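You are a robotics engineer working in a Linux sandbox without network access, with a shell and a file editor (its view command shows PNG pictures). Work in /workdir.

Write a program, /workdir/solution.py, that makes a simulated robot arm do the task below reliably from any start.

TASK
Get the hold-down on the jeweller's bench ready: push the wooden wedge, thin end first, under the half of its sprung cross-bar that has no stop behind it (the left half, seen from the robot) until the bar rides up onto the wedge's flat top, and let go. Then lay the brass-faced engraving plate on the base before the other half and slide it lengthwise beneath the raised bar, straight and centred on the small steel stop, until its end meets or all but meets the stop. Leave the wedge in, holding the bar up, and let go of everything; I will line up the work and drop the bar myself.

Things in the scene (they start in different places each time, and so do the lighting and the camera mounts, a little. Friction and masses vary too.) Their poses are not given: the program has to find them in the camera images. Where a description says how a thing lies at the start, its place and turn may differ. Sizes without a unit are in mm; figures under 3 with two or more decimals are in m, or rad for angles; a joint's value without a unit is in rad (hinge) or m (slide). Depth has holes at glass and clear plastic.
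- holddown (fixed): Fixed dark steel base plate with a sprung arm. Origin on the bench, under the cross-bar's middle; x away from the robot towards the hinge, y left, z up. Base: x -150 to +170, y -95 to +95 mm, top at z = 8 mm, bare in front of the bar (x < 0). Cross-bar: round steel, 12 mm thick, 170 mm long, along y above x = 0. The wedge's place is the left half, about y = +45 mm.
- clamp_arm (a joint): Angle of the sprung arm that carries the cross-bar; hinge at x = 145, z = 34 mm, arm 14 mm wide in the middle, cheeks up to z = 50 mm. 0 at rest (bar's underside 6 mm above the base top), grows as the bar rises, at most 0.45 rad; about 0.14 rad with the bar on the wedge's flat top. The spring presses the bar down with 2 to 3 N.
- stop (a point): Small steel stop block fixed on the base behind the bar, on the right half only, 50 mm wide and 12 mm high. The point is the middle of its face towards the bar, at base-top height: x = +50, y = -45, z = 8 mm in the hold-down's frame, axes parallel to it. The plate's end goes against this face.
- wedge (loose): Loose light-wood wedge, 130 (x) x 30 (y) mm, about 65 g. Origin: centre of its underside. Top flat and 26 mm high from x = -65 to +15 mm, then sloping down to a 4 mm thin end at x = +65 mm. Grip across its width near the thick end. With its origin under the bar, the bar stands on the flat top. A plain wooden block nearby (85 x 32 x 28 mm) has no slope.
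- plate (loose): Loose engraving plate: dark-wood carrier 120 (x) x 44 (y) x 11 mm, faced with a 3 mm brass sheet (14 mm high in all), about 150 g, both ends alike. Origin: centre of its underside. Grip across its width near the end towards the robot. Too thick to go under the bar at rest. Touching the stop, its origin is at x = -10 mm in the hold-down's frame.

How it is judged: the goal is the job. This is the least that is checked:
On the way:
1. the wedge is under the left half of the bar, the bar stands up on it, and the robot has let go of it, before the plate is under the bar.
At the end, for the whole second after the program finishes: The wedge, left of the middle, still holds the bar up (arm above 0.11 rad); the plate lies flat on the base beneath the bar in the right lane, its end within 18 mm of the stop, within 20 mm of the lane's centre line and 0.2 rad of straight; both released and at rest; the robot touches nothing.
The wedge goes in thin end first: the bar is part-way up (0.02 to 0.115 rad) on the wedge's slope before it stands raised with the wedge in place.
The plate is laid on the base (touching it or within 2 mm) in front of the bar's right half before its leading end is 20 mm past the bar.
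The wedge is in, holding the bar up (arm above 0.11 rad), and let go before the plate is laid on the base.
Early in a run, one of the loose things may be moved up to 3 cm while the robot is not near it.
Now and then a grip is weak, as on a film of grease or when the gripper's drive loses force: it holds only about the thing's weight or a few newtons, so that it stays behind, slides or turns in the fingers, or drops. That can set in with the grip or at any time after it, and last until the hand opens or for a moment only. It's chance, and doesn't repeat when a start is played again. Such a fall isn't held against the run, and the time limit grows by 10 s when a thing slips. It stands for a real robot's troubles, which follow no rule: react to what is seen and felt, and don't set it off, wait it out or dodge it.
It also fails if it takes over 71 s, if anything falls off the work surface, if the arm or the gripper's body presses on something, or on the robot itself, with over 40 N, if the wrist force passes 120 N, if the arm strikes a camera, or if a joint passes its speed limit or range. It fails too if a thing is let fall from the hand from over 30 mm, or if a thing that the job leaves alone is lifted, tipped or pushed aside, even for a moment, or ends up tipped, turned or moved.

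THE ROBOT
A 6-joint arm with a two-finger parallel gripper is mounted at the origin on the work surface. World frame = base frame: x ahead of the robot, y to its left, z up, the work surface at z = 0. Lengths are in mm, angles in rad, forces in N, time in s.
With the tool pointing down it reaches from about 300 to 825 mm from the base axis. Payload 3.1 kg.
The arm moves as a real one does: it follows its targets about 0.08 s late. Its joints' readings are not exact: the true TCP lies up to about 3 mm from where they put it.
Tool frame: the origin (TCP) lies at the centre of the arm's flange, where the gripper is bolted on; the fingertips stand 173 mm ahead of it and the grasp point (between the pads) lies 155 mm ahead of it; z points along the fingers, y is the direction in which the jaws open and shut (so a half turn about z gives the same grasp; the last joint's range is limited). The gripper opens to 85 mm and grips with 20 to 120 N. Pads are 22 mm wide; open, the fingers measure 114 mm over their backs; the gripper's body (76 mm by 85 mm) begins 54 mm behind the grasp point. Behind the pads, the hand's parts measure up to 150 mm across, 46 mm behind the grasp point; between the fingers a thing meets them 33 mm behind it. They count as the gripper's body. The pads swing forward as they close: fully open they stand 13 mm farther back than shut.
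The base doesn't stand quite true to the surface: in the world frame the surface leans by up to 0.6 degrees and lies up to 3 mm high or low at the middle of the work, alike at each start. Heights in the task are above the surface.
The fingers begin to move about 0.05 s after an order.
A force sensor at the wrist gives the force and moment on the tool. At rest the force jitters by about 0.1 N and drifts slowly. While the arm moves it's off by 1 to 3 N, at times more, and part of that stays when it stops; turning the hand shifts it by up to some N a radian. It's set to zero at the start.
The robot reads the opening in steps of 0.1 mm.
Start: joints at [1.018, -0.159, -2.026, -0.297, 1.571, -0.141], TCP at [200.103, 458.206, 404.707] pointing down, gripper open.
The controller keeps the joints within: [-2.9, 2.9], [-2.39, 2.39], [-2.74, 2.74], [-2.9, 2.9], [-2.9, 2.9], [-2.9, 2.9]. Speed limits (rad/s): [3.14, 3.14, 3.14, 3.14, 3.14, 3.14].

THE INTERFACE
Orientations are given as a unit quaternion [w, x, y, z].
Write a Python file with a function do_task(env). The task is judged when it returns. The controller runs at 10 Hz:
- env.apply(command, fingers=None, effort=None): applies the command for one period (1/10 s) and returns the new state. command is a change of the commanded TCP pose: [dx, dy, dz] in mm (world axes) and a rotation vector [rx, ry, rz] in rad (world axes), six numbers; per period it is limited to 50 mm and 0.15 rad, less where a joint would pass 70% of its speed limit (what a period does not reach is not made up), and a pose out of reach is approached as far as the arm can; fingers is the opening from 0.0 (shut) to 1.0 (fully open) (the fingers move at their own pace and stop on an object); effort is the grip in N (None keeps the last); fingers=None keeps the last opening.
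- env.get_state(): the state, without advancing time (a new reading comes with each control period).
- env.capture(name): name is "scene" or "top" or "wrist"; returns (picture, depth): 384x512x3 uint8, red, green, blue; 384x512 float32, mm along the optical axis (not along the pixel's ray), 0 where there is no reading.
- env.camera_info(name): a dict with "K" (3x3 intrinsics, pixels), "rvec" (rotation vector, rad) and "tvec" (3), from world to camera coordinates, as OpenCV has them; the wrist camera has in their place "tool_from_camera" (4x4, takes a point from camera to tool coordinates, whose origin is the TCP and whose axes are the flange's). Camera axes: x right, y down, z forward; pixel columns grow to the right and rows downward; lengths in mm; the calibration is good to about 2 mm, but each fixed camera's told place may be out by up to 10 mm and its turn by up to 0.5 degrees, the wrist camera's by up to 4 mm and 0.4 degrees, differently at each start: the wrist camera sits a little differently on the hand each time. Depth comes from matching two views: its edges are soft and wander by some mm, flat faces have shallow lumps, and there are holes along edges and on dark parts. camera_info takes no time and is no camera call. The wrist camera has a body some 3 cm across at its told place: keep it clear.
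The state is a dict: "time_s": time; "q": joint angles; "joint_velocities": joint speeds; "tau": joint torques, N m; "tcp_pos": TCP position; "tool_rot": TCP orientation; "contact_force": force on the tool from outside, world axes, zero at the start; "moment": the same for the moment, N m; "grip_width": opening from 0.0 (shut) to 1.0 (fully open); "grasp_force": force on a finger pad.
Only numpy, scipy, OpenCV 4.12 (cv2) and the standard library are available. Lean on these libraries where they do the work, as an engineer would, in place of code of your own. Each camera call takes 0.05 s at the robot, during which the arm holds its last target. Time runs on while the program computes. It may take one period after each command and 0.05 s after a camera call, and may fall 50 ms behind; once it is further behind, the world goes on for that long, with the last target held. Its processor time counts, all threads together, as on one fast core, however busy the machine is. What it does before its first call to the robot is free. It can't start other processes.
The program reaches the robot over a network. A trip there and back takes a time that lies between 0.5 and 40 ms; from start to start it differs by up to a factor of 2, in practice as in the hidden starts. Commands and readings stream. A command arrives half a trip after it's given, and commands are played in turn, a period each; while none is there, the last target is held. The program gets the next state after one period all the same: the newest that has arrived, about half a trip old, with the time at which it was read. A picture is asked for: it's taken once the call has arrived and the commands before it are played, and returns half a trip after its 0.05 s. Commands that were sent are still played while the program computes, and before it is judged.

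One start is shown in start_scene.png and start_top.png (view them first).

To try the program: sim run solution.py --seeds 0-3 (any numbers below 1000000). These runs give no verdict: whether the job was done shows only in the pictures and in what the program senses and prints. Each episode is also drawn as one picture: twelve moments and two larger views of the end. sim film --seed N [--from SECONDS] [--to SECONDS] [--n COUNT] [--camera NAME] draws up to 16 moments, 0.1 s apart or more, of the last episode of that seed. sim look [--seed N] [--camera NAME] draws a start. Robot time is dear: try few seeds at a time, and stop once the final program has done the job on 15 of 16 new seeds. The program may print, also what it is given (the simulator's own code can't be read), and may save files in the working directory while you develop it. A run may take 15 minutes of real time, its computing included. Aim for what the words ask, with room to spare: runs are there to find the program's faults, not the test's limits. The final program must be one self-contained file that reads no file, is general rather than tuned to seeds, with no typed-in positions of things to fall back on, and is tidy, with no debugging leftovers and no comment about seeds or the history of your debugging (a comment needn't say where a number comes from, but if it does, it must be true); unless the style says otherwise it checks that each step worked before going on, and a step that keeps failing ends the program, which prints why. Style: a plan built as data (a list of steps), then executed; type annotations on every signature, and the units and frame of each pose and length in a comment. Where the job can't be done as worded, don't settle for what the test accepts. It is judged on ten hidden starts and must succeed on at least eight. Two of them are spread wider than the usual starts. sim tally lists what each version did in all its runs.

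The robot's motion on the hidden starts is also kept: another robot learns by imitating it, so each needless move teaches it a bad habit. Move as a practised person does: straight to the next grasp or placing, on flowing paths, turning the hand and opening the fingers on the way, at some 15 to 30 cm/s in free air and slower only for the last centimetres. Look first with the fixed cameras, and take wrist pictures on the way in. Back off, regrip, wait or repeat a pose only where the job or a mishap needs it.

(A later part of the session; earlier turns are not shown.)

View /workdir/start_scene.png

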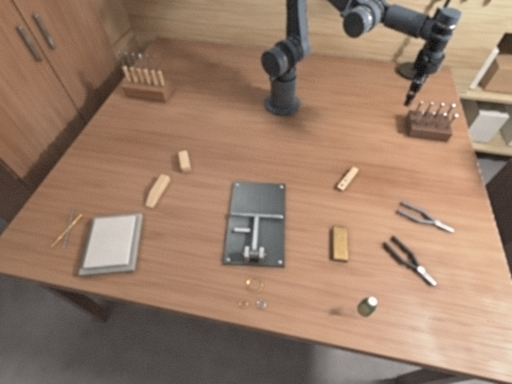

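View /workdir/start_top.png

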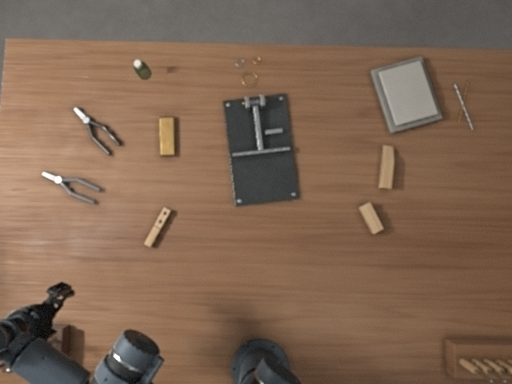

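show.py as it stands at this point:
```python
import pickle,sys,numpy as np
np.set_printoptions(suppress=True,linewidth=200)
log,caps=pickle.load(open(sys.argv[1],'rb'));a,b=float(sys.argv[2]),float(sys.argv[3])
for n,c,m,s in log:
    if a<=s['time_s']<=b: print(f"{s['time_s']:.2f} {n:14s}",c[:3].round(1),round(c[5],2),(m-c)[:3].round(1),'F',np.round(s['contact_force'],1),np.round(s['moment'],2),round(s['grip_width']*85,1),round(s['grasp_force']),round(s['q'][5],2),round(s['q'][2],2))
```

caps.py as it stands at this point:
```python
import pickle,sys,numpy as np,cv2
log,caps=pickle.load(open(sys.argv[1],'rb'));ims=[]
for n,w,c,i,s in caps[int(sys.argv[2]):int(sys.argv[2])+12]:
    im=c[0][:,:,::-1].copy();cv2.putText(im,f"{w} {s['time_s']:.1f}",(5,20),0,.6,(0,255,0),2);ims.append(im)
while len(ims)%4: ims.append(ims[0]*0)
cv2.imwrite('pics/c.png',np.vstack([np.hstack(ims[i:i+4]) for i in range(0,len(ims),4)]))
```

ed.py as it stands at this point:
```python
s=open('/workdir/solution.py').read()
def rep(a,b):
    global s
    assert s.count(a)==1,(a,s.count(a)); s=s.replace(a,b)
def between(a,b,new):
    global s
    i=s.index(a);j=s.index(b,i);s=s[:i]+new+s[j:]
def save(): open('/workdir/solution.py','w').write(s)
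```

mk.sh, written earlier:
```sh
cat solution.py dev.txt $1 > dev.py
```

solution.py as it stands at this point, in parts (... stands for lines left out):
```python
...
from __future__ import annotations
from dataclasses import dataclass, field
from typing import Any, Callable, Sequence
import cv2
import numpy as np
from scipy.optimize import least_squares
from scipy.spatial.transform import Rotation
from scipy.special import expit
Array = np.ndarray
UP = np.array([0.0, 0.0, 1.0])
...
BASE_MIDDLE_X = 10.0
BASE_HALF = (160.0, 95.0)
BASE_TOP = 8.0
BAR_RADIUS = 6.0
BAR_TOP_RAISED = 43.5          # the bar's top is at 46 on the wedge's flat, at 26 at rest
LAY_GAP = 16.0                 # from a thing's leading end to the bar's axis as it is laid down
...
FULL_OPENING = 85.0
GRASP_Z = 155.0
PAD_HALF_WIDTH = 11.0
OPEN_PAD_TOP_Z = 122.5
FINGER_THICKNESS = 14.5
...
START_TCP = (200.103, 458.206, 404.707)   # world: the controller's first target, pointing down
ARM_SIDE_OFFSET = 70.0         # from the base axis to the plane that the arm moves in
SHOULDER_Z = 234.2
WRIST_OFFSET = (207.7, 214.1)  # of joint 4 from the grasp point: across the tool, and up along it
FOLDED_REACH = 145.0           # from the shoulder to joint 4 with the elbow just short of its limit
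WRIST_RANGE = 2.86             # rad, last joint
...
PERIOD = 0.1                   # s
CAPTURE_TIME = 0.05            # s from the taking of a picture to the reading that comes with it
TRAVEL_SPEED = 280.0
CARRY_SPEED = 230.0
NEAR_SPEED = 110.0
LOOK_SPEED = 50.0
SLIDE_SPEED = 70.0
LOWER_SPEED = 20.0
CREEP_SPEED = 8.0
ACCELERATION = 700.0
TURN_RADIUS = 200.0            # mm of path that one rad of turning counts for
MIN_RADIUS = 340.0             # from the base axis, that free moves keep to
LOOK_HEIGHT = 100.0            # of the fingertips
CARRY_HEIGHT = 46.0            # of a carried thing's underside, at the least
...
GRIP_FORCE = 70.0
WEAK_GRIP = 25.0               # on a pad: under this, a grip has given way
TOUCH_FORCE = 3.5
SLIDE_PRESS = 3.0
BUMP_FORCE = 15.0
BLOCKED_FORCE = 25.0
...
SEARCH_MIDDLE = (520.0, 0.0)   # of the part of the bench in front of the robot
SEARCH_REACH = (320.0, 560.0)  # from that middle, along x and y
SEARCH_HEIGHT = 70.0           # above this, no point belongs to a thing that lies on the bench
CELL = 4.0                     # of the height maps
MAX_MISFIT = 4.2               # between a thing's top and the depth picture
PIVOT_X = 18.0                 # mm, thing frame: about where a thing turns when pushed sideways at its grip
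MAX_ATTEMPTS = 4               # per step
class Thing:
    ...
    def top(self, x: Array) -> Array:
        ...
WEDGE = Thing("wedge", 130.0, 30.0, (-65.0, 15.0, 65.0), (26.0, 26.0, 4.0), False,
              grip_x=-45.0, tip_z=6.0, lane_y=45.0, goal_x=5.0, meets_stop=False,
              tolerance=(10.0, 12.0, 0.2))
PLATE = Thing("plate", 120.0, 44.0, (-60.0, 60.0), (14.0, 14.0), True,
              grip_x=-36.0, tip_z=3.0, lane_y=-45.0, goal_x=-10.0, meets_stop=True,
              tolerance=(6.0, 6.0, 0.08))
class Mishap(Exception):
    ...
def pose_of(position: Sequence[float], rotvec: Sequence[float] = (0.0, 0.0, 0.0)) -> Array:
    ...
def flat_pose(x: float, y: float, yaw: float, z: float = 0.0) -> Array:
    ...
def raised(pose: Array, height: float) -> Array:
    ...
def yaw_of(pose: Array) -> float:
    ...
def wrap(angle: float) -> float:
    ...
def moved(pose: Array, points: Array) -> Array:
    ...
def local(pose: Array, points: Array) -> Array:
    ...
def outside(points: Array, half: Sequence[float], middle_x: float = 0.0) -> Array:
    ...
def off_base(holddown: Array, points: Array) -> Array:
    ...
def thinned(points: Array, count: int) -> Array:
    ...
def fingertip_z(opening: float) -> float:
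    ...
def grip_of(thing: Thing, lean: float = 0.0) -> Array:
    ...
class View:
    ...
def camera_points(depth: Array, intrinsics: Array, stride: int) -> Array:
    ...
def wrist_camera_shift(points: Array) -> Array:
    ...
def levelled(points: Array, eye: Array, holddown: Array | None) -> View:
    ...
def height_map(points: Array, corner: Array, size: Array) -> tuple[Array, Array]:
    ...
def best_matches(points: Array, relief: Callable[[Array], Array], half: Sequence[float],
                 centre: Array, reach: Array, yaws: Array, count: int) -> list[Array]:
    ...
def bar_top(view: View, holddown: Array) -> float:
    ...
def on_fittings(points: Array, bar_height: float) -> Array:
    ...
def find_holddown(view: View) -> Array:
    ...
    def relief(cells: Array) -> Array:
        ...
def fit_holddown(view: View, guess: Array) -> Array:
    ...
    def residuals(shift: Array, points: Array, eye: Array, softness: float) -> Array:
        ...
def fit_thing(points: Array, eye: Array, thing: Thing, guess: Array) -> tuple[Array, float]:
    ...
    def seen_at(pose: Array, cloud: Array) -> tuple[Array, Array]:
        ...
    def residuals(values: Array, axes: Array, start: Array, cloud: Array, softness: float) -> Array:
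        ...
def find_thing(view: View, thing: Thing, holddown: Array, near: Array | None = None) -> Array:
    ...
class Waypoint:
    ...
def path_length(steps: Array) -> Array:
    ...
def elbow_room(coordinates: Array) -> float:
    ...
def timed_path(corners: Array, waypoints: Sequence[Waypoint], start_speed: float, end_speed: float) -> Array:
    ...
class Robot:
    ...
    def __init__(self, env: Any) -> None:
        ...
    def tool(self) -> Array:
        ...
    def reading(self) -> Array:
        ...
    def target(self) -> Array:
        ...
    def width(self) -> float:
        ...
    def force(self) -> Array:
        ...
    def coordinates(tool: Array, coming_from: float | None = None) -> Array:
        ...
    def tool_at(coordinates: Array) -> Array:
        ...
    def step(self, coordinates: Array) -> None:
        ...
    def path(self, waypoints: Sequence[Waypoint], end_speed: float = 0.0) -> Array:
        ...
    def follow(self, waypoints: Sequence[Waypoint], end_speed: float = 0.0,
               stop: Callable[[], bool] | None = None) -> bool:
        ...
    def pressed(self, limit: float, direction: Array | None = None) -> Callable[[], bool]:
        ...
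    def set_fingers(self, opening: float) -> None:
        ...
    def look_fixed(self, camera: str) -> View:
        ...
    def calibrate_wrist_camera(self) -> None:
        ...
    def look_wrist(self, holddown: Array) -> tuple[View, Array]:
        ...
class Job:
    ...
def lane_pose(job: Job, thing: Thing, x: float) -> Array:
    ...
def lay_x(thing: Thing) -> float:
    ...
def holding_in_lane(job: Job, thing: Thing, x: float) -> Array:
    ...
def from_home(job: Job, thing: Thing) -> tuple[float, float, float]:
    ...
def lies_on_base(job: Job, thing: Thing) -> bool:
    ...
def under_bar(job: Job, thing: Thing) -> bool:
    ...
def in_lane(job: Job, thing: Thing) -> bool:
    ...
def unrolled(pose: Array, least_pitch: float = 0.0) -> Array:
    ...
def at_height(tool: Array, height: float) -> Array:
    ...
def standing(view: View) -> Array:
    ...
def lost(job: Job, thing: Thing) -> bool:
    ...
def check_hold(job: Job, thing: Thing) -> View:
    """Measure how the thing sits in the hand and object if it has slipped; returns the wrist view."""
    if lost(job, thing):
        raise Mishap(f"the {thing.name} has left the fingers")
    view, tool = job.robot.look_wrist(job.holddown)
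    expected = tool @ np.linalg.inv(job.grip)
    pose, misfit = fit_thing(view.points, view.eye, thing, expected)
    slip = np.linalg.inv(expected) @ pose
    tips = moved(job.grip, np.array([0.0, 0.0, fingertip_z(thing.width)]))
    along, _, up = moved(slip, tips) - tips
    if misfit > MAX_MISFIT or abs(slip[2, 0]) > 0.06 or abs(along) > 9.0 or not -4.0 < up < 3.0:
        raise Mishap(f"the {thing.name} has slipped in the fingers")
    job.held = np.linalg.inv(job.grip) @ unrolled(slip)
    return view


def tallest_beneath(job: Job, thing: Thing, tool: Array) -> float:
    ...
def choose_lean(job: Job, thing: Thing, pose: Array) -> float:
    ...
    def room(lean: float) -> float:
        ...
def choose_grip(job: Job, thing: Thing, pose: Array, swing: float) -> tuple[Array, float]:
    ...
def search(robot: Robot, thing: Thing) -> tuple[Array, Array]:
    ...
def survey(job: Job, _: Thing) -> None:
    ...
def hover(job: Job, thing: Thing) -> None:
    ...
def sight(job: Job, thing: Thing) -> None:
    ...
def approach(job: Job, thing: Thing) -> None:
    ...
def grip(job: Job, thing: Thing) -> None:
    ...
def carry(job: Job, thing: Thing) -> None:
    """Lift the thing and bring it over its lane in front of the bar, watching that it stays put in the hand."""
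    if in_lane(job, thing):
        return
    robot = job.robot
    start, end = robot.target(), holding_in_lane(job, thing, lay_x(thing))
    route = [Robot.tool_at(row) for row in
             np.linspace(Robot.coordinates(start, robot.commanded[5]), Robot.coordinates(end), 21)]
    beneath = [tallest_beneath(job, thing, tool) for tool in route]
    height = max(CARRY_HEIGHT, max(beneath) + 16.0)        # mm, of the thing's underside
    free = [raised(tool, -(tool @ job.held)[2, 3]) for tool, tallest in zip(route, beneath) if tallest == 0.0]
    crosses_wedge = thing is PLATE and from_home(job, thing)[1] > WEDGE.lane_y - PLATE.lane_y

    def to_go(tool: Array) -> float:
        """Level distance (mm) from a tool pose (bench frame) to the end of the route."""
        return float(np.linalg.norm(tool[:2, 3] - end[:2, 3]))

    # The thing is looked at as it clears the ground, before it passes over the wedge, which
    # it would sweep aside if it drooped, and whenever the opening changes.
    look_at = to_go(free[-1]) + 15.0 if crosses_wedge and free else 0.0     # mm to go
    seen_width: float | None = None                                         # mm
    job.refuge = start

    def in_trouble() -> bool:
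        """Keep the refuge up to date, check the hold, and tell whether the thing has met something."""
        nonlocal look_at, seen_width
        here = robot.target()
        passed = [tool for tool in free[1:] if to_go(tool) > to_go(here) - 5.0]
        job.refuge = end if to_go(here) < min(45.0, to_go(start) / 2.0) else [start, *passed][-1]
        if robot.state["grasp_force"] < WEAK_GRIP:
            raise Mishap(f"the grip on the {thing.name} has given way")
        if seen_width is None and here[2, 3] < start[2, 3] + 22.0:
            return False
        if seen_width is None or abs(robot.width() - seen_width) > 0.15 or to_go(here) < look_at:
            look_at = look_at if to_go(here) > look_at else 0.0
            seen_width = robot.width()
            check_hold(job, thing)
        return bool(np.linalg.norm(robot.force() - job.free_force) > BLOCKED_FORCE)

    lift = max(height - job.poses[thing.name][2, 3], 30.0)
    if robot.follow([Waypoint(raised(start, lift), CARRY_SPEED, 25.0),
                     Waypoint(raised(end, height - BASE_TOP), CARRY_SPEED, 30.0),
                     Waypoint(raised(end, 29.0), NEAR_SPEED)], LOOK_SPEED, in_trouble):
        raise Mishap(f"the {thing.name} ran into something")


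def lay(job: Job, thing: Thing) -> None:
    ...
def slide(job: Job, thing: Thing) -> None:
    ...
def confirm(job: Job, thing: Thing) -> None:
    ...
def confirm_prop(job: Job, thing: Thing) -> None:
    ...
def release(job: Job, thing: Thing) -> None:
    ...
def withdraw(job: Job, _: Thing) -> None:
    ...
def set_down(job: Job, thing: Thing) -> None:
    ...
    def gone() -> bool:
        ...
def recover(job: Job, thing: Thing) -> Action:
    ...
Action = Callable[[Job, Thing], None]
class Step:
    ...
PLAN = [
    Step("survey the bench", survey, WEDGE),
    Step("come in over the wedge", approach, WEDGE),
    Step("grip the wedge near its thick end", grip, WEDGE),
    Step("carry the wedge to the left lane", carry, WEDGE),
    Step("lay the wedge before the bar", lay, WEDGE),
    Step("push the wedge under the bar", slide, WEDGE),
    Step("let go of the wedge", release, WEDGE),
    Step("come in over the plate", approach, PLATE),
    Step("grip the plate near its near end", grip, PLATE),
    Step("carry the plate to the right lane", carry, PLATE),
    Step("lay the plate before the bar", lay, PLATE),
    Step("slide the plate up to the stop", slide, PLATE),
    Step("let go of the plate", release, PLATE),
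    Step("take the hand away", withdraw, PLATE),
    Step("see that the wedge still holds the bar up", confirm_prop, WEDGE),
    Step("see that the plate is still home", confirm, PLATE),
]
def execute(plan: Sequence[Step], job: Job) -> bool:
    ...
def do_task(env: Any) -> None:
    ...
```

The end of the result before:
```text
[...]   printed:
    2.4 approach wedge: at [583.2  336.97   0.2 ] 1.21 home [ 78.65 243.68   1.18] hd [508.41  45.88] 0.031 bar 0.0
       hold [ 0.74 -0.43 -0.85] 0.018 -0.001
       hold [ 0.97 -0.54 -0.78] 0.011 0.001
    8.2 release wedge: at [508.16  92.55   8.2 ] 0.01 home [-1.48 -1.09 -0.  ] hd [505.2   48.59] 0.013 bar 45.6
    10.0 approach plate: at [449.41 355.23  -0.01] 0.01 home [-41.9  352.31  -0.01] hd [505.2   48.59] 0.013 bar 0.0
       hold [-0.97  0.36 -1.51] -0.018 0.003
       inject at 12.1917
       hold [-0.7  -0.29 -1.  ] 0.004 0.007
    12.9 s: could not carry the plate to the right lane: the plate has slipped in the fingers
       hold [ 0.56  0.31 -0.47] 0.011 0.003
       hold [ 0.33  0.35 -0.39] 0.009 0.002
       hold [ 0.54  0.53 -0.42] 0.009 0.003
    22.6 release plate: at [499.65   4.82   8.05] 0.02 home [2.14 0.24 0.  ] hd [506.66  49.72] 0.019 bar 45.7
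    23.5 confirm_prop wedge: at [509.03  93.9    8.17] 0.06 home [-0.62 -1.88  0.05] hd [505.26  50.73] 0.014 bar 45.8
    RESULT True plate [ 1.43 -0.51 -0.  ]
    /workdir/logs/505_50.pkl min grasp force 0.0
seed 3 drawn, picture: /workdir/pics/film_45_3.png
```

```bash
cd /workdir; python3 show.py logs/505_50.pkl 11.6 18.6 | cut -c1-130; python3 caps.py logs/505_50.pkl 6
```

View /workdir/pics/c.png

```text
11.69 carry plate    [413.7 353.5  62.8] 0.01 [ -3.2  -2.5 -19.9] F [-0.9 -1.2 -6. ] [-0.09  0.19 -0.04] 41.6 72 0.58 -2.14
11.79 carry plate    [413.2 343.9  72.7] 0.01 [ -1.3   6.7 -11.6] F [-0.6  0.2 -1.5] [ 0.06 -0.01 -0.  ] 41.6 72 0.57 -2.13
11.89 carry plate    [412.2 325.6  75.3] 0.01 [-1.2 17.2 -3.2] F [ 1.2  1.1 -0.3] [ 0.14  0.08 -0.  ] 41.6 72 0.55 -2.15
11.99 carry plate    [410.9 302.7  75.6] 0.01 [-1.2 20.  -2. ] F [ 0.7  0.6 -2.4] [0.02 0.03 0.01] 41.6 72 0.52 -2.19
12.09 carry plate    [409.7 279.8  75.8] 0.01 [-2.4 19.9 -3.3] F [ 0.4 -0.8 -2.4] [-0.01  0.07 -0.01] 41.6 72 0.48 -2.24
12.19 carry plate    [408.4 256.8  76.1] 0.01 [-2.  19.9 -2.9] F [-0.1 -1.7 -1.2] [-0.02  0.07 -0.01] 41.6 72 0.44 -2.28
12.29 carry plate    [407.1 233.9  76.4] 0.01 [-1.9 19.9 -2.8] F [-0.7 -0.5 -0.5] [-0.01  0.06 -0.  ] 43.6 70 0.4 -2.33
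12.46 carry plate    [405.8 210.9  76.7] 0.01 [ 0.5 15.4 -1.6] F [ 0.6 -0.4 -1.7] [ 0.05 -0.05 -0.01] 43.7 70 0.35 -2.37
12.56 carry plate    [404.6 188.   77. ] 0.01 [-0.6 19.8 -1.5] F [ 2.2 -1.  -1. ] [-0.03 -0.04  0.01] 43.7 70 0.31 -2.4
12.66 carry plate    [403.3 165.   77.3] 0.01 [ 0.9 17.  -1.4] F [-0.1 -0.9 -0.3] [ 0.01 -0.01  0.  ] 43.7 70 0.26 -2.44
12.76 carry plate    [402.  142.1  77.6] 0.01 [ 0.6 18.  -1.2] F [ 0.1  2.  -1.3] [1.15 0.18 0.34] 43.7 70 0.21 -2.47
12.86 carry plate    [400.7 119.1  77.9] 0.01 [-0.9 26.2 -0.3] F [-2.  15.5 -0.4] [4.6  0.22 1.49] 43.9 70 0.15 -2.49
13.03 carry plate    [400.9 122.6  77.8] 0.01 [-0.6 -2.1 -0.2] F [ 1.  -0.7 -0.6] [-0.02 -0.04 -0.03] 43.9 70 0.12 -2.51
13.12 carry plate    [401.5 132.2  77.7] 0.01 [-2.2 -8.2 -0.5] F [-0.3 -1.9  0.4] [-0.1  -0.02 -0.03] 43.9 70 0.13 -2.51
13.22 carry plate    [402.1 143.   77.5] 0.01 [ -1.9 -12.9  -1.1] F [-0.  -2.9 -0.9] [-0.19 -0.09 -0.04] 43.9 70 0.15 -2.5
13.32 carry plate    [402.7 153.8  77.4] 0.01 [ -1.2 -11.1  -0.4] F [-0.1 -1.8  0.2] [-0.09 -0.03 -0.03] 43.9 70 0.18 -2.49
13.43 carry plate    [403.3 164.6  77.2] 0.01 [ -0.9 -10.1  -0.2] F [-0.  -1.5 -0.8] [-0.02  0.06  0.  ] 43.9 70 0.2 -2.47
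13.53 carry plate    [403.9 175.4  77.1] 0.01 [-0.9 -9.4 -0.3] F [ 0.3 -1.7 -3.1] [-0.02  0.04 -0.  ] 43.9 70 0.23 -2.46
13.62 carry plate    [404.6 186.2  76.9] 0.01 [-0.7 -8.8 -0.1] F [ 0.2 -2.  -2.4] [-0.02  0.05 -0.01] 43.9 70 0.25 -2.44
13.72 carry plate    [405.2 197.   76.7] 0.01 [-0.4 -8.5  0.2] F [-0.4 -1.4 -2.4] [-0.02  0.06 -0.01] 43.9 70 0.27 -2.43
13.82 carry plate    [405.8 207.8  76.6] 0.01 [-0.1 -8.2  0.5] F [ 0.8 -2.1 -1.5] [-0.05  0.06 -0.01] 43.9 70 0.3 -2.41
13.93 carry plate    [406.4 218.6  76.4] 0.01 [ 0.3 -8.1  0.9] F [ 0.2 -0.8 -2.2] [-0.01  0.05 -0.  ] 43.9 70 0.32 -2.39
14.03 carry plate    [407.  228.5  75. ] 0.01 [ 0.1 -7.5  1.6] F [-1.1 -0.1 -1.1] [-0.01  0.05 -0.02] 43.9 70 0.34 -2.38
14.12 carry plate    [407.1 232.   70.5] 0.01 [-0.8 -2.4  3.2] F [-1.1 -0.2 -0.7] [-0.01 -0.   -0.01] 43.9 70 0.36 -2.37
14.22 carry plate    [407.1 232.5  67.3] 0.01 [-2.4  1.8  1.8] F [ 0.1 -1.4 -0.7] [-0.03 -0.01 -0.02] 43.9 70 0.36 -2.36
14.32 carry plate    [407.1 232.5  65.2] 0.01 [-1.7  3.1  1.5] F [ 0.1 -1.1 -0.6] [-0.04 -0.01 -0.01] 43.9 70 0.36 -2.36
14.43 carry plate    [407.1 232.5  63.2] 0.01 [-0.8  3.2  2.2] F [ 0.1 -1.1 -0.2] [-0.04 -0.01 -0.02] 43.9 70 0.36 -2.36
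14.53 carry plate    [407.1 232.5  61.2] 0.01 [0.1 3.2 2.8] F [-0.1 -0.4 -0.2] [-0.  0.  0.] 43.9 70 0.36 -2.36
14.62 carry plate    [407.1 232.5  59.3] 0.01 [1.1 2.8 3.3] F [-0.3 -0.8 -0.2] [ 0.02 -0.01  0.01] 43.9 70 0.36 -2.36
14.72 carry plate    [407.1 232.4  57.3] 0.01 [1.6 2.  3.5] F [-0.5 -0.5  0.5] [ 0.07 -0.07  0.01] 43.9 70 0.36 -2.36
14.82 carry plate    [407.  232.4  55.3] 0.01 [0.8 1.8 2.7] F [-0.6 -0.7  0.5] [ 0.1  -0.03  0.01] 43.9 70 0.36 -2.37
14.93 carry plate    [407.  232.4  53.4] 0.01 [0.6 1.1 2.3] F [-0.6 -0.9  0.7] [ 0.12 -0.06  0.03] 43.9 70 0.36 -2.37
15.03 carry plate    [407.  232.3  51.4] 0.01 [0.3 0.6 1.9] F [ 0.2 -1.2 -0.8] [ 0.16 -0.14  0.07] 43.9 70 0.36 -2.37
15.12 carry plate    [407.  232.3  49.4] 0.01 [0.1 0.3 1.6] F [ 0.1 -1.4  0.3] [0.02 0.03 0.04] 43.9 70 0.36 -2.37
15.22 carry plate    [407.  232.3  47.5] 0.01 [0.  0.1 1.5] F [-0.5 -0.9 -0.2] [0.05 0.01 0.01] 43.9 70 0.36 -2.37
15.32 carry plate    [407.  232.3  45.5] 0.01 [-0.   0.1  1.4] F [ 0.2 -0.9 -0.5] [ 0.05 -0.07  0.01] 43.9 70 0.36 -2.37
15.43 carry plate    [406.9 232.2  43.5] 0.01 [-0.1  0.1  1.4] F [ 0.  -0.7 -0.4] [0.04 0.02 0.01] 43.9 70 0.36 -2.38
15.53 carry plate    [406.9 232.2  41.6] 0.01 [-0.1  0.1  1.4] F [ 0.4 -1.  -0.7] [0.01 0.   0.01] 43.9 70 0.36 -2.38
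15.62 carry plate    [406.9 232.2  39.6] 0.01 [-0.  -0.   1.5] F [ 0.4 -0.5 -0.4] [ 0.04  0.01 -0.01] 43.9 70 0.36 -2.38
15.72 carry plate    [406.9 232.1  37.7] 0.01 [-0.   0.   1.5] F [ 0.4 -0.9 -0.7] [ 0.04 -0.01  0.01] 43.9 70 0.36 -2.38
15.82 carry plate    [406.9 232.1  35.7] 0.01 [-0.   0.   1.5] F [ 0.3 -0.9 -1. ] [ 0.04 -0.02  0.01] 43.9 70 0.36 -2.38
15.93 carry plate    [406.9 232.1  33.7] 0.01 [-0.   0.1  1.5] F [ 0.2 -1.2 -0.7] [ 0.02 -0.    0.  ] 43.9 70 0.36 -2.38
16.02 carry plate    [406.8 232.1  31.8] 0.01 [-0.   0.1  1.5] F [-0.2 -1.3 -1. ] [ 0.02  0.01 -0.01] 43.9 70 0.36 -2.38
16.12 carry plate    [406.8 232.   29.8] 0.01 [-0.   0.1  1.5] F [-0.2 -1.1 -1. ] [0.02 0.01 0.  ] 43.9 70 0.36 -2.38
16.23 carry plate    [406.8 232.   27.8] 0.01 [-0.   0.1  1.5] F [ 0.3 -1.2 -0.3] [0.03 0.02 0.02] 43.9 70 0.36 -2.38
16.32 carry plate    [406.8 232.   25.9] 0.01 [-0.   0.1  1.5] F [-0.1 -0.9 -0.7] [0.04 0.   0.03] 43.9 70 0.36 -2.38
16.43 carry plate    [406.8 231.9  23.9] 0.01 [ 0.1 -0.1  1.5] F [-0.6 -1.1 -0.8] [ 0.02 -0.    0.  ] 43.9 70 0.36 -2.38
16.52 carry plate    [406.8 231.9  21.9] 0.01 [ 0.1 -0.2  1.5] F [-0.3 -1.2 -0.9] [-0.01 -0.   -0.01] 43.7 70 0.36 -2.38
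16.62 carry plate    [406.8 231.9  20. ] 0.01 [ 0.1 -0.2  1.5] F [-0.3 -0.7 -0.6] [ 0.    0.02 -0.02] 43.7 70 0.36 -2.38
16.73 carry plate    [406.7 231.9  18. ] 0.01 [ 0.1 -0.1  1.5] F [-0.  -1.3 -0.7] [ 0.   -0.    0.01] 43.7 70 0.36 -2.38
16.82 carry plate    [406.7 231.8  16. ] 0.01 [ 0.4 -0.   1.9] F [ 0.1 -1.3  0.7] [-0.03  0.05 -0.01] 43.7 70 0.36 -2.38
16.93 carry plate    [406.7 231.8  14.1] 0.01 [ 0.3 -0.1  1.8] F [-0.6 -0.6  1.5] [-0.09  0.1  -0.03] 43.7 70 0.36 -2.38
17.02 carry plate    [406.7 231.8  13. ] 0.01 [ 0.4 -0.1  1.2] F [ 0.3 -1.   1.8] [-0.04  0.02 -0.01] 43.7 70 0.36 -2.38
17.12 carry plate    [406.7 231.8  13. ] 0.01 [ 0.1 -0.3 -0. ] F [ 0.2 -1.  -0.7] [-0.02 -0.   -0.02] 48.4 0 0.36 -2.38
17.23 carry plate    [406.7 231.8  13. ] 0.01 [ 0.1 -0.3 -0.1] F [ 0.4 -0.8 -0.2] [-0.01  0.    0.01] 62.9 0 0.36 -2.38
17.32 carry plate    [406.7 231.8  13. ] 0.01 [ 0.1 -0.3 -0.1] F [ 0.5 -1.  -0.2] [-0.  0. -0.] 70.0 0 0.36 -2.38
17.53 grip plate     [408.3 231.7  13.9] 0.01 [-1.3 -0.1 -0.8] F [ 0.2 -0.8 -0.2] [-0.02 -0.01 -0.01] 70.0 0 0.36 -2.38
17.63 grip plate     [411.5 231.6  15. ] 0.01 [-4.2 -0.6 -1.9] F [ 0.  -1.1 -0.2] [-0.02  0.03  0.  ] 70.0 0 0.36 -2.38
17.73 grip plate     [412.2 231.6  13.7] 0.0 [-2.3 -0.9  0. ] F [ 0.9 -0.5  0.2] [ 0.01 -0.02 -0.01] 70.0 0 0.36 -2.38
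17.83 grip plate     [412.2 231.6  13.7] 0.0 [-1.3 -1.  -0.7] F [ 0.1 -0.6 -0.5] [-0.01  0.   -0.01] 65.4 0 0.36 -2.37
17.93 grip plate     [412.2 231.6  13.7] 0.0 [-0.5 -0.8 -0.4] F [ 0.4 -0.7 -0.3] [-0.01 -0.01 -0.  ] 50.9 0 0.36 -2.37
18.03 grip plate     [412.2 231.6  13.7] 0.0 [ 0.4 -0.1  0.3] F [-2.3 -0.8  7.2] [-0.15  0.5  -0.01] 41.7 70 0.36 -2.37
18.13 grip plate     [412.2 231.6  13.7] 0.0 [ 0.4 -0.3  0.3] F [ 0.1 -1.2  1.4] [-0.08  0.05 -0.02] 41.7 70 0.36 -2.37
18.23 carry plate    [412.2 231.6  17.1] 0.0 [ 0.3 -0.4 -3.2] F [ 2.1 -0.3  3.7] [ 0.1  -0.26  0.  ] 41.7 70 0.36 -2.37
18.33 carry plate    [412.3 231.7  27.3] 0.0 [ -1.6  -1.7 -11.3] F [-0.5 -0.1 -3. ] [-0.03  0.14 -0.  ] 41.7 70 0.36 -2.37
18.43 carry plate    [412.4 231.9  44.1] 0.0 [ -1.7  -3.2 -17.2] F [-0.6 -0.5 -2.2] [-0.03  0.08 -0.02] 41.7 70 0.36 -2.37
18.59 carry plate    [412.3 230.3  62.5] 0.0 [ -1.3  -2.7 -17.8] F [-0.5 -1.  -4.6] [-0.07  0.19 -0.  ] 41.7 70 0.36 -2.36
```

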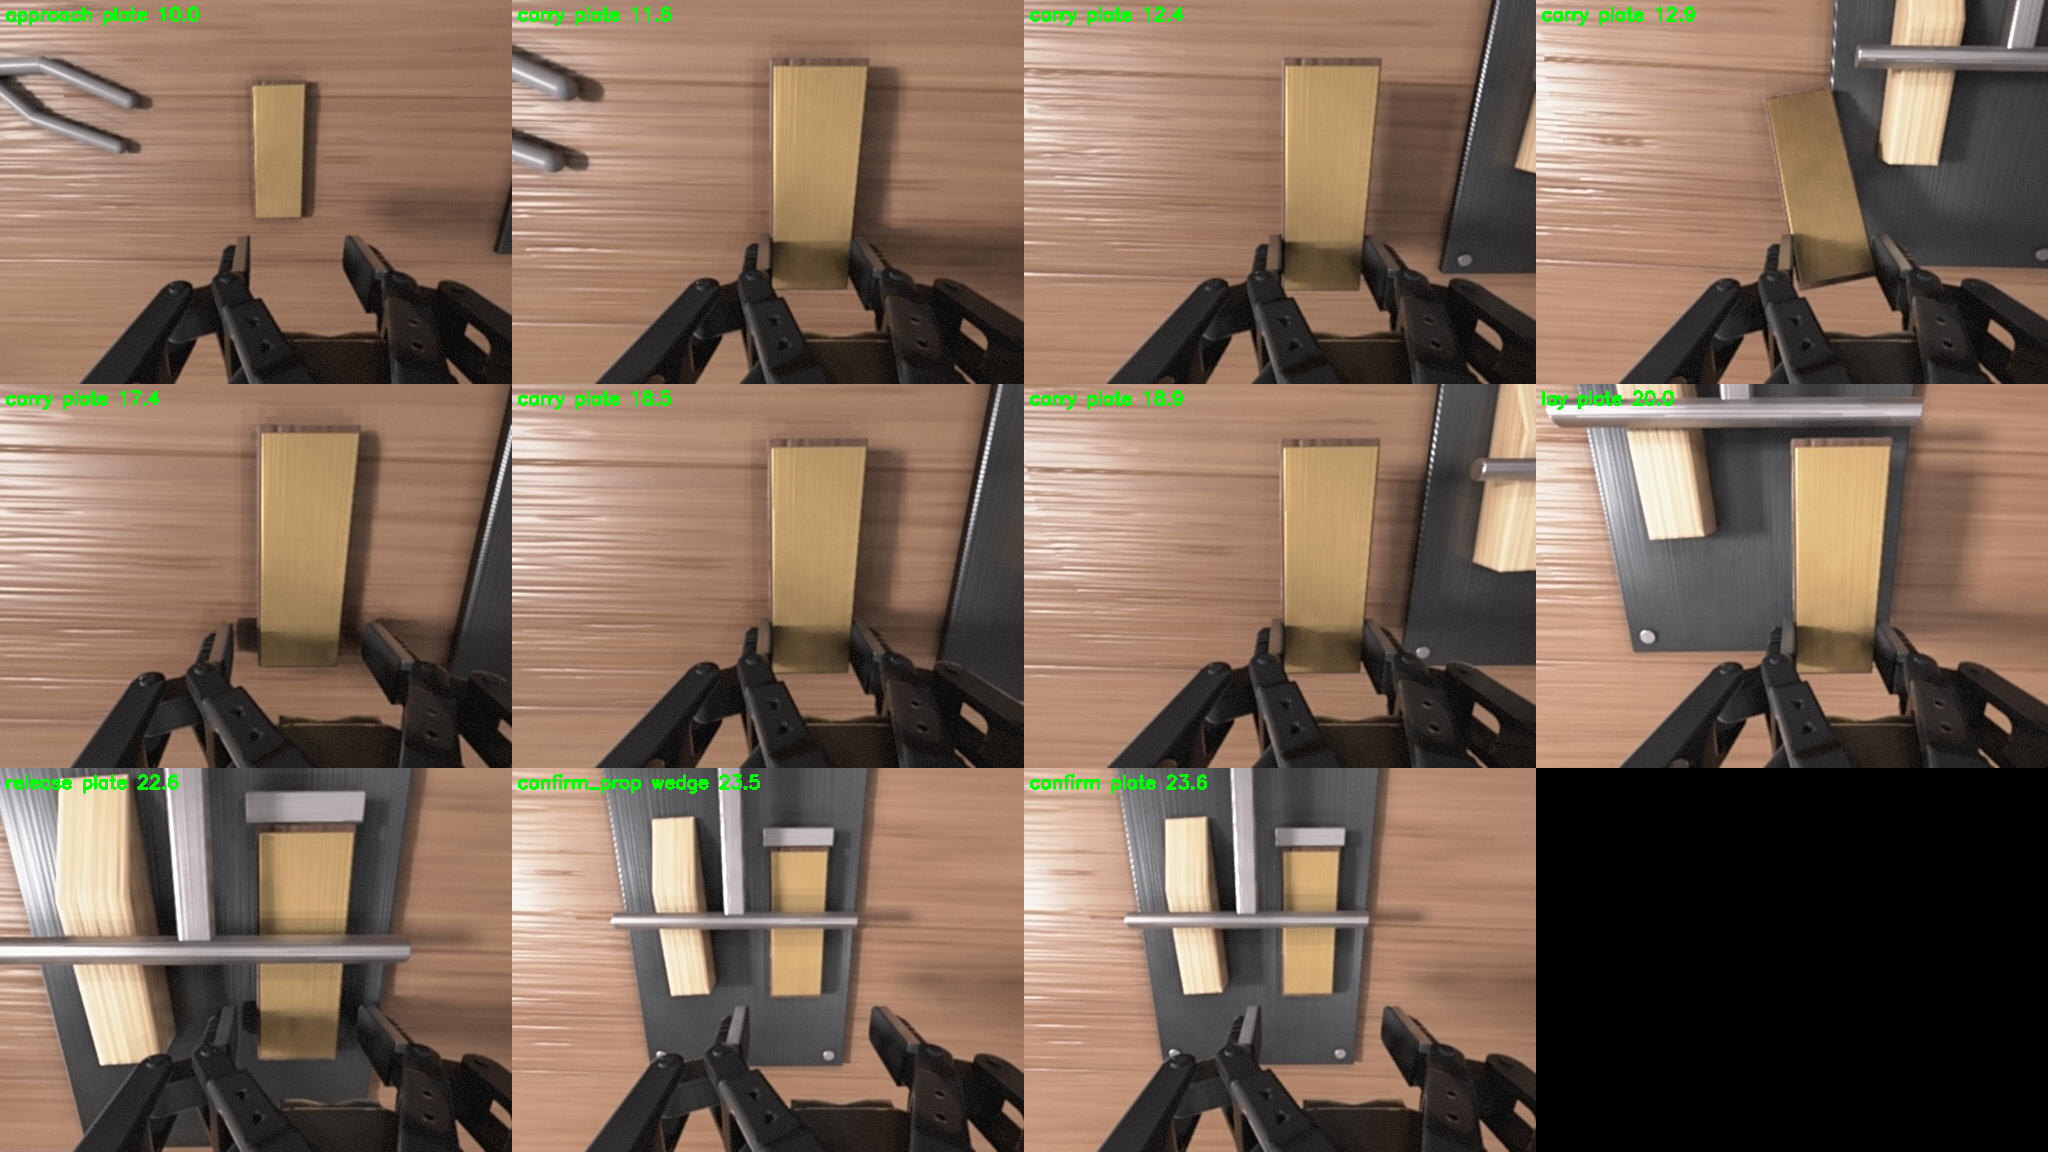

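```bash
cd /workdir; python3 - <<'E'
from ed import *
between("    crosses_wedge =","    lift = max(",'''    crosses_wedge = thing is PLATE and from_home(job, thing)[1] > WEDGE.lane_y - PLATE.lane_y
    looked_for = {"lift": False, "wedge": not crosses_wedge, "force": False}
    seen_width = robot.width()                             # mm
    job.refuge = start

    def to_go(tool: Array) -> float:
        """Level distance (mm) from a tool pose (bench frame) to the end of the route."""
        return float(np.linalg.norm(tool[:2, 3] - end[:2, 3]))

    def in_trouble() -> bool:
        """Keep the refuge up to date, check the hold, and tell whether the thing has met something.

        The thing is looked at as it clears the ground, before it passes over the wedge (which it
        would sweep aside if it drooped), at an unexpected force and whenever the opening changes.
        """
        nonlocal seen_width
        here = robot.target()
        passed = [tool for tool in free[1:] if to_go(tool) > to_go(here) - 5.0]
        job.refuge = end if to_go(here) < min(45.0, to_go(start) / 2.0) else [start, *passed][-1]
        if robot.state["grasp_force"] < WEAK_GRIP:
            raise Mishap(f"the grip on the {thing.name} has given way")
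        if not looked_for["lift"] and here[2, 3] < start[2, 3] + 22.0:
            return False
        force = np.linalg.norm(robot.force() - job.free_force)
        causes = {"lift": True, "force": force > BUMP_FORCE,
                  "wedge": local(job.holddown, (here @ job.held)[:3, 3])[1] < WEDGE.lane_y + 105.0}
        new = [cause for cause, present in causes.items() if present and not looked_for[cause]]
        if new or abs(robot.width() - seen_width) > 0.15:
            looked_for.update(dict.fromkeys(new, True))
            seen_width = robot.width()
            check_hold(job, thing)
        return bool(force > BLOCKED_FORCE)

''')
rep("not -4.0 < up < 3.0","not -5.0 < up < 3.0")
save()
E
awk 'length>120' solution.py; sh mk.sh; sim run dev.py --seeds 100-107 | grep -v "survey\|lay [wp].*: at\|hold \[\|approach.*: at\|release.*: at\|drawn\|printed"
```

```text
seed 100: ran (18.1 s, 0.59 s of it while the program computed)
  peaks (forces smoothed over 0.04 s; joint_speed as a share of its limit): {'wrist_N': 23.41, 'joint_speed': 0.25}
    16.6 confirm_prop wedge: at [589.68 -46.11   8.23] -0.22 home [-0.49 -2.1  -0.02] hd [576.61 -87.22] -0.203 bar 45.7
    RESULT True plate [ 1.9  -0.56  0.  ]
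    /workdir/logs/575_-87.pkl min grasp force 71.45791679620743
seed 101: ran (19.77 s, 0.48 s of it while the program computed)
  peaks (forces smoothed over 0.04 s; joint_speed as a share of its limit): {'wrist_N': 16.88, 'joint_speed': 0.36}
    18.3 confirm_prop wedge: at [529.2   26.64   8.09] -0.0 home [-1.11 -0.23 -0.03] hd [526.41 -18.21] 0.025 bar 45.6
    RESULT True plate [ 0.67 -0.27  0.01]
    /workdir/logs/526_-18.pkl min grasp force 71.07473574578762
seed 102: ran (19.44 s, 0.57 s of it while the program computed)
  peaks (forces smoothed over 0.04 s; joint_speed as a share of its limit): {'wrist_N': 19.41, 'joint_speed': 0.31}
    18.0 confirm_prop wedge: at [499.3   74.86   8.32] -0.09 home [-1.79 -0.41  0.  ] hd [491.79  30.79] -0.097 bar 45.8
    RESULT True plate [ 1.29 -1.1  -0.01]
    /workdir/logs/491_30.pkl min grasp force 70.99546998739243
seed 103: ran (26.91 s, 0.68 s of it while the program computed)
  peaks (forces smoothed over 0.04 s; joint_speed as a share of its limit): {'wrist_N': 66.73, 'joint_speed': 0.29}
    5.4 s: could not carry the wedge to the left lane: the grip on the wedge has given way
    8.2 s: could not carry the wedge to the left lane: the grip on the wedge has given way
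    21.9 s: could not slide the plate up to the stop: the plate is blocked
    25.4 confirm_prop wedge: at [523.47 -76.95   8.24] 0.13 home [-0.87  0.43  0.  ] hd [ 524.99 -122.54] 0.124 bar 45.6
    RESULT True plate [ 1.87 -4.38  0.01]
    /workdir/logs/524_-122.pkl min grasp force 0.0
seed 104: ran (19.0 s, 0.38 s of it while the program computed)
  peaks (forces smoothed over 0.04 s; joint_speed as a share of its limit): {'wrist_N': 18.3, 'joint_speed': 0.47}
    17.6 confirm_prop wedge: at [600.71  83.96   8.11] -0.18 home [-0.47 -2.19 -0.02] hd [589.1   42.51] -0.168 bar 45.8
    RESULT True plate [ 0.87 -2.4   0.01]
    /workdir/logs/589_42.pkl min grasp force 71.44304193556309
seed 105: ran (18.64 s, 0.61 s of it while the program computed)
  peaks (forces smoothed over 0.04 s; joint_speed as a share of its limit): {'wrist_N': 43.4, 'joint_speed': 0.28}
    17.2 confirm_prop wedge: at [529.84 108.5    8.38] -0.0 home [-1.44 -1.76  0.01] hd [525.94  65.3 ] -0.008 bar 45.8
    RESULT True plate [ 1.73 -0.8   0.  ]
    /workdir/logs/526_65.pkl min grasp force 70.2540385723114
seed 106: ran (38.74 s, 0.58 s of it while the program computed)
  peaks (forces smoothed over 0.04 s; joint_speed as a share of its limit): {'wrist_N': 17.37, 'joint_speed': 0.38}
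    7.0 s: could not carry the wedge to the left lane: the wedge has slipped in the fingers
    13.8 s: could not carry the wedge to the left lane: the grip on the wedge has given way
    21.7 s: could not carry the wedge to the left lane: the grip on the wedge has given way
    37.3 confirm_prop wedge: at [625.05  34.12   8.08] -0.05 home [-2.59 -0.6  -0.02] hd [621.17 -10.18] -0.033 bar 45.7
    RESULT True plate [1.86 0.41 0.01]
    /workdir/logs/620_-10.pkl min grasp force 0.0
seed 107: ran (20.5 s, 0.42 s of it while the program computed)
  peaks (forces smoothed over 0.04 s; joint_speed as a share of its limit): {'wrist_N': 18.13, 'joint_speed': 0.49}
    19.1 confirm_prop wedge: at [591.88 -34.39   8.2 ] 0.06 home [-0.58  0.45 -0.02] hd [591.16 -80.05] 0.081 bar 45.7
    RESULT True plate [ 1.06 -0.38  0.  ]
    /workdir/logs/591_-80.pkl min grasp force 70.9682822227478
8 run
```

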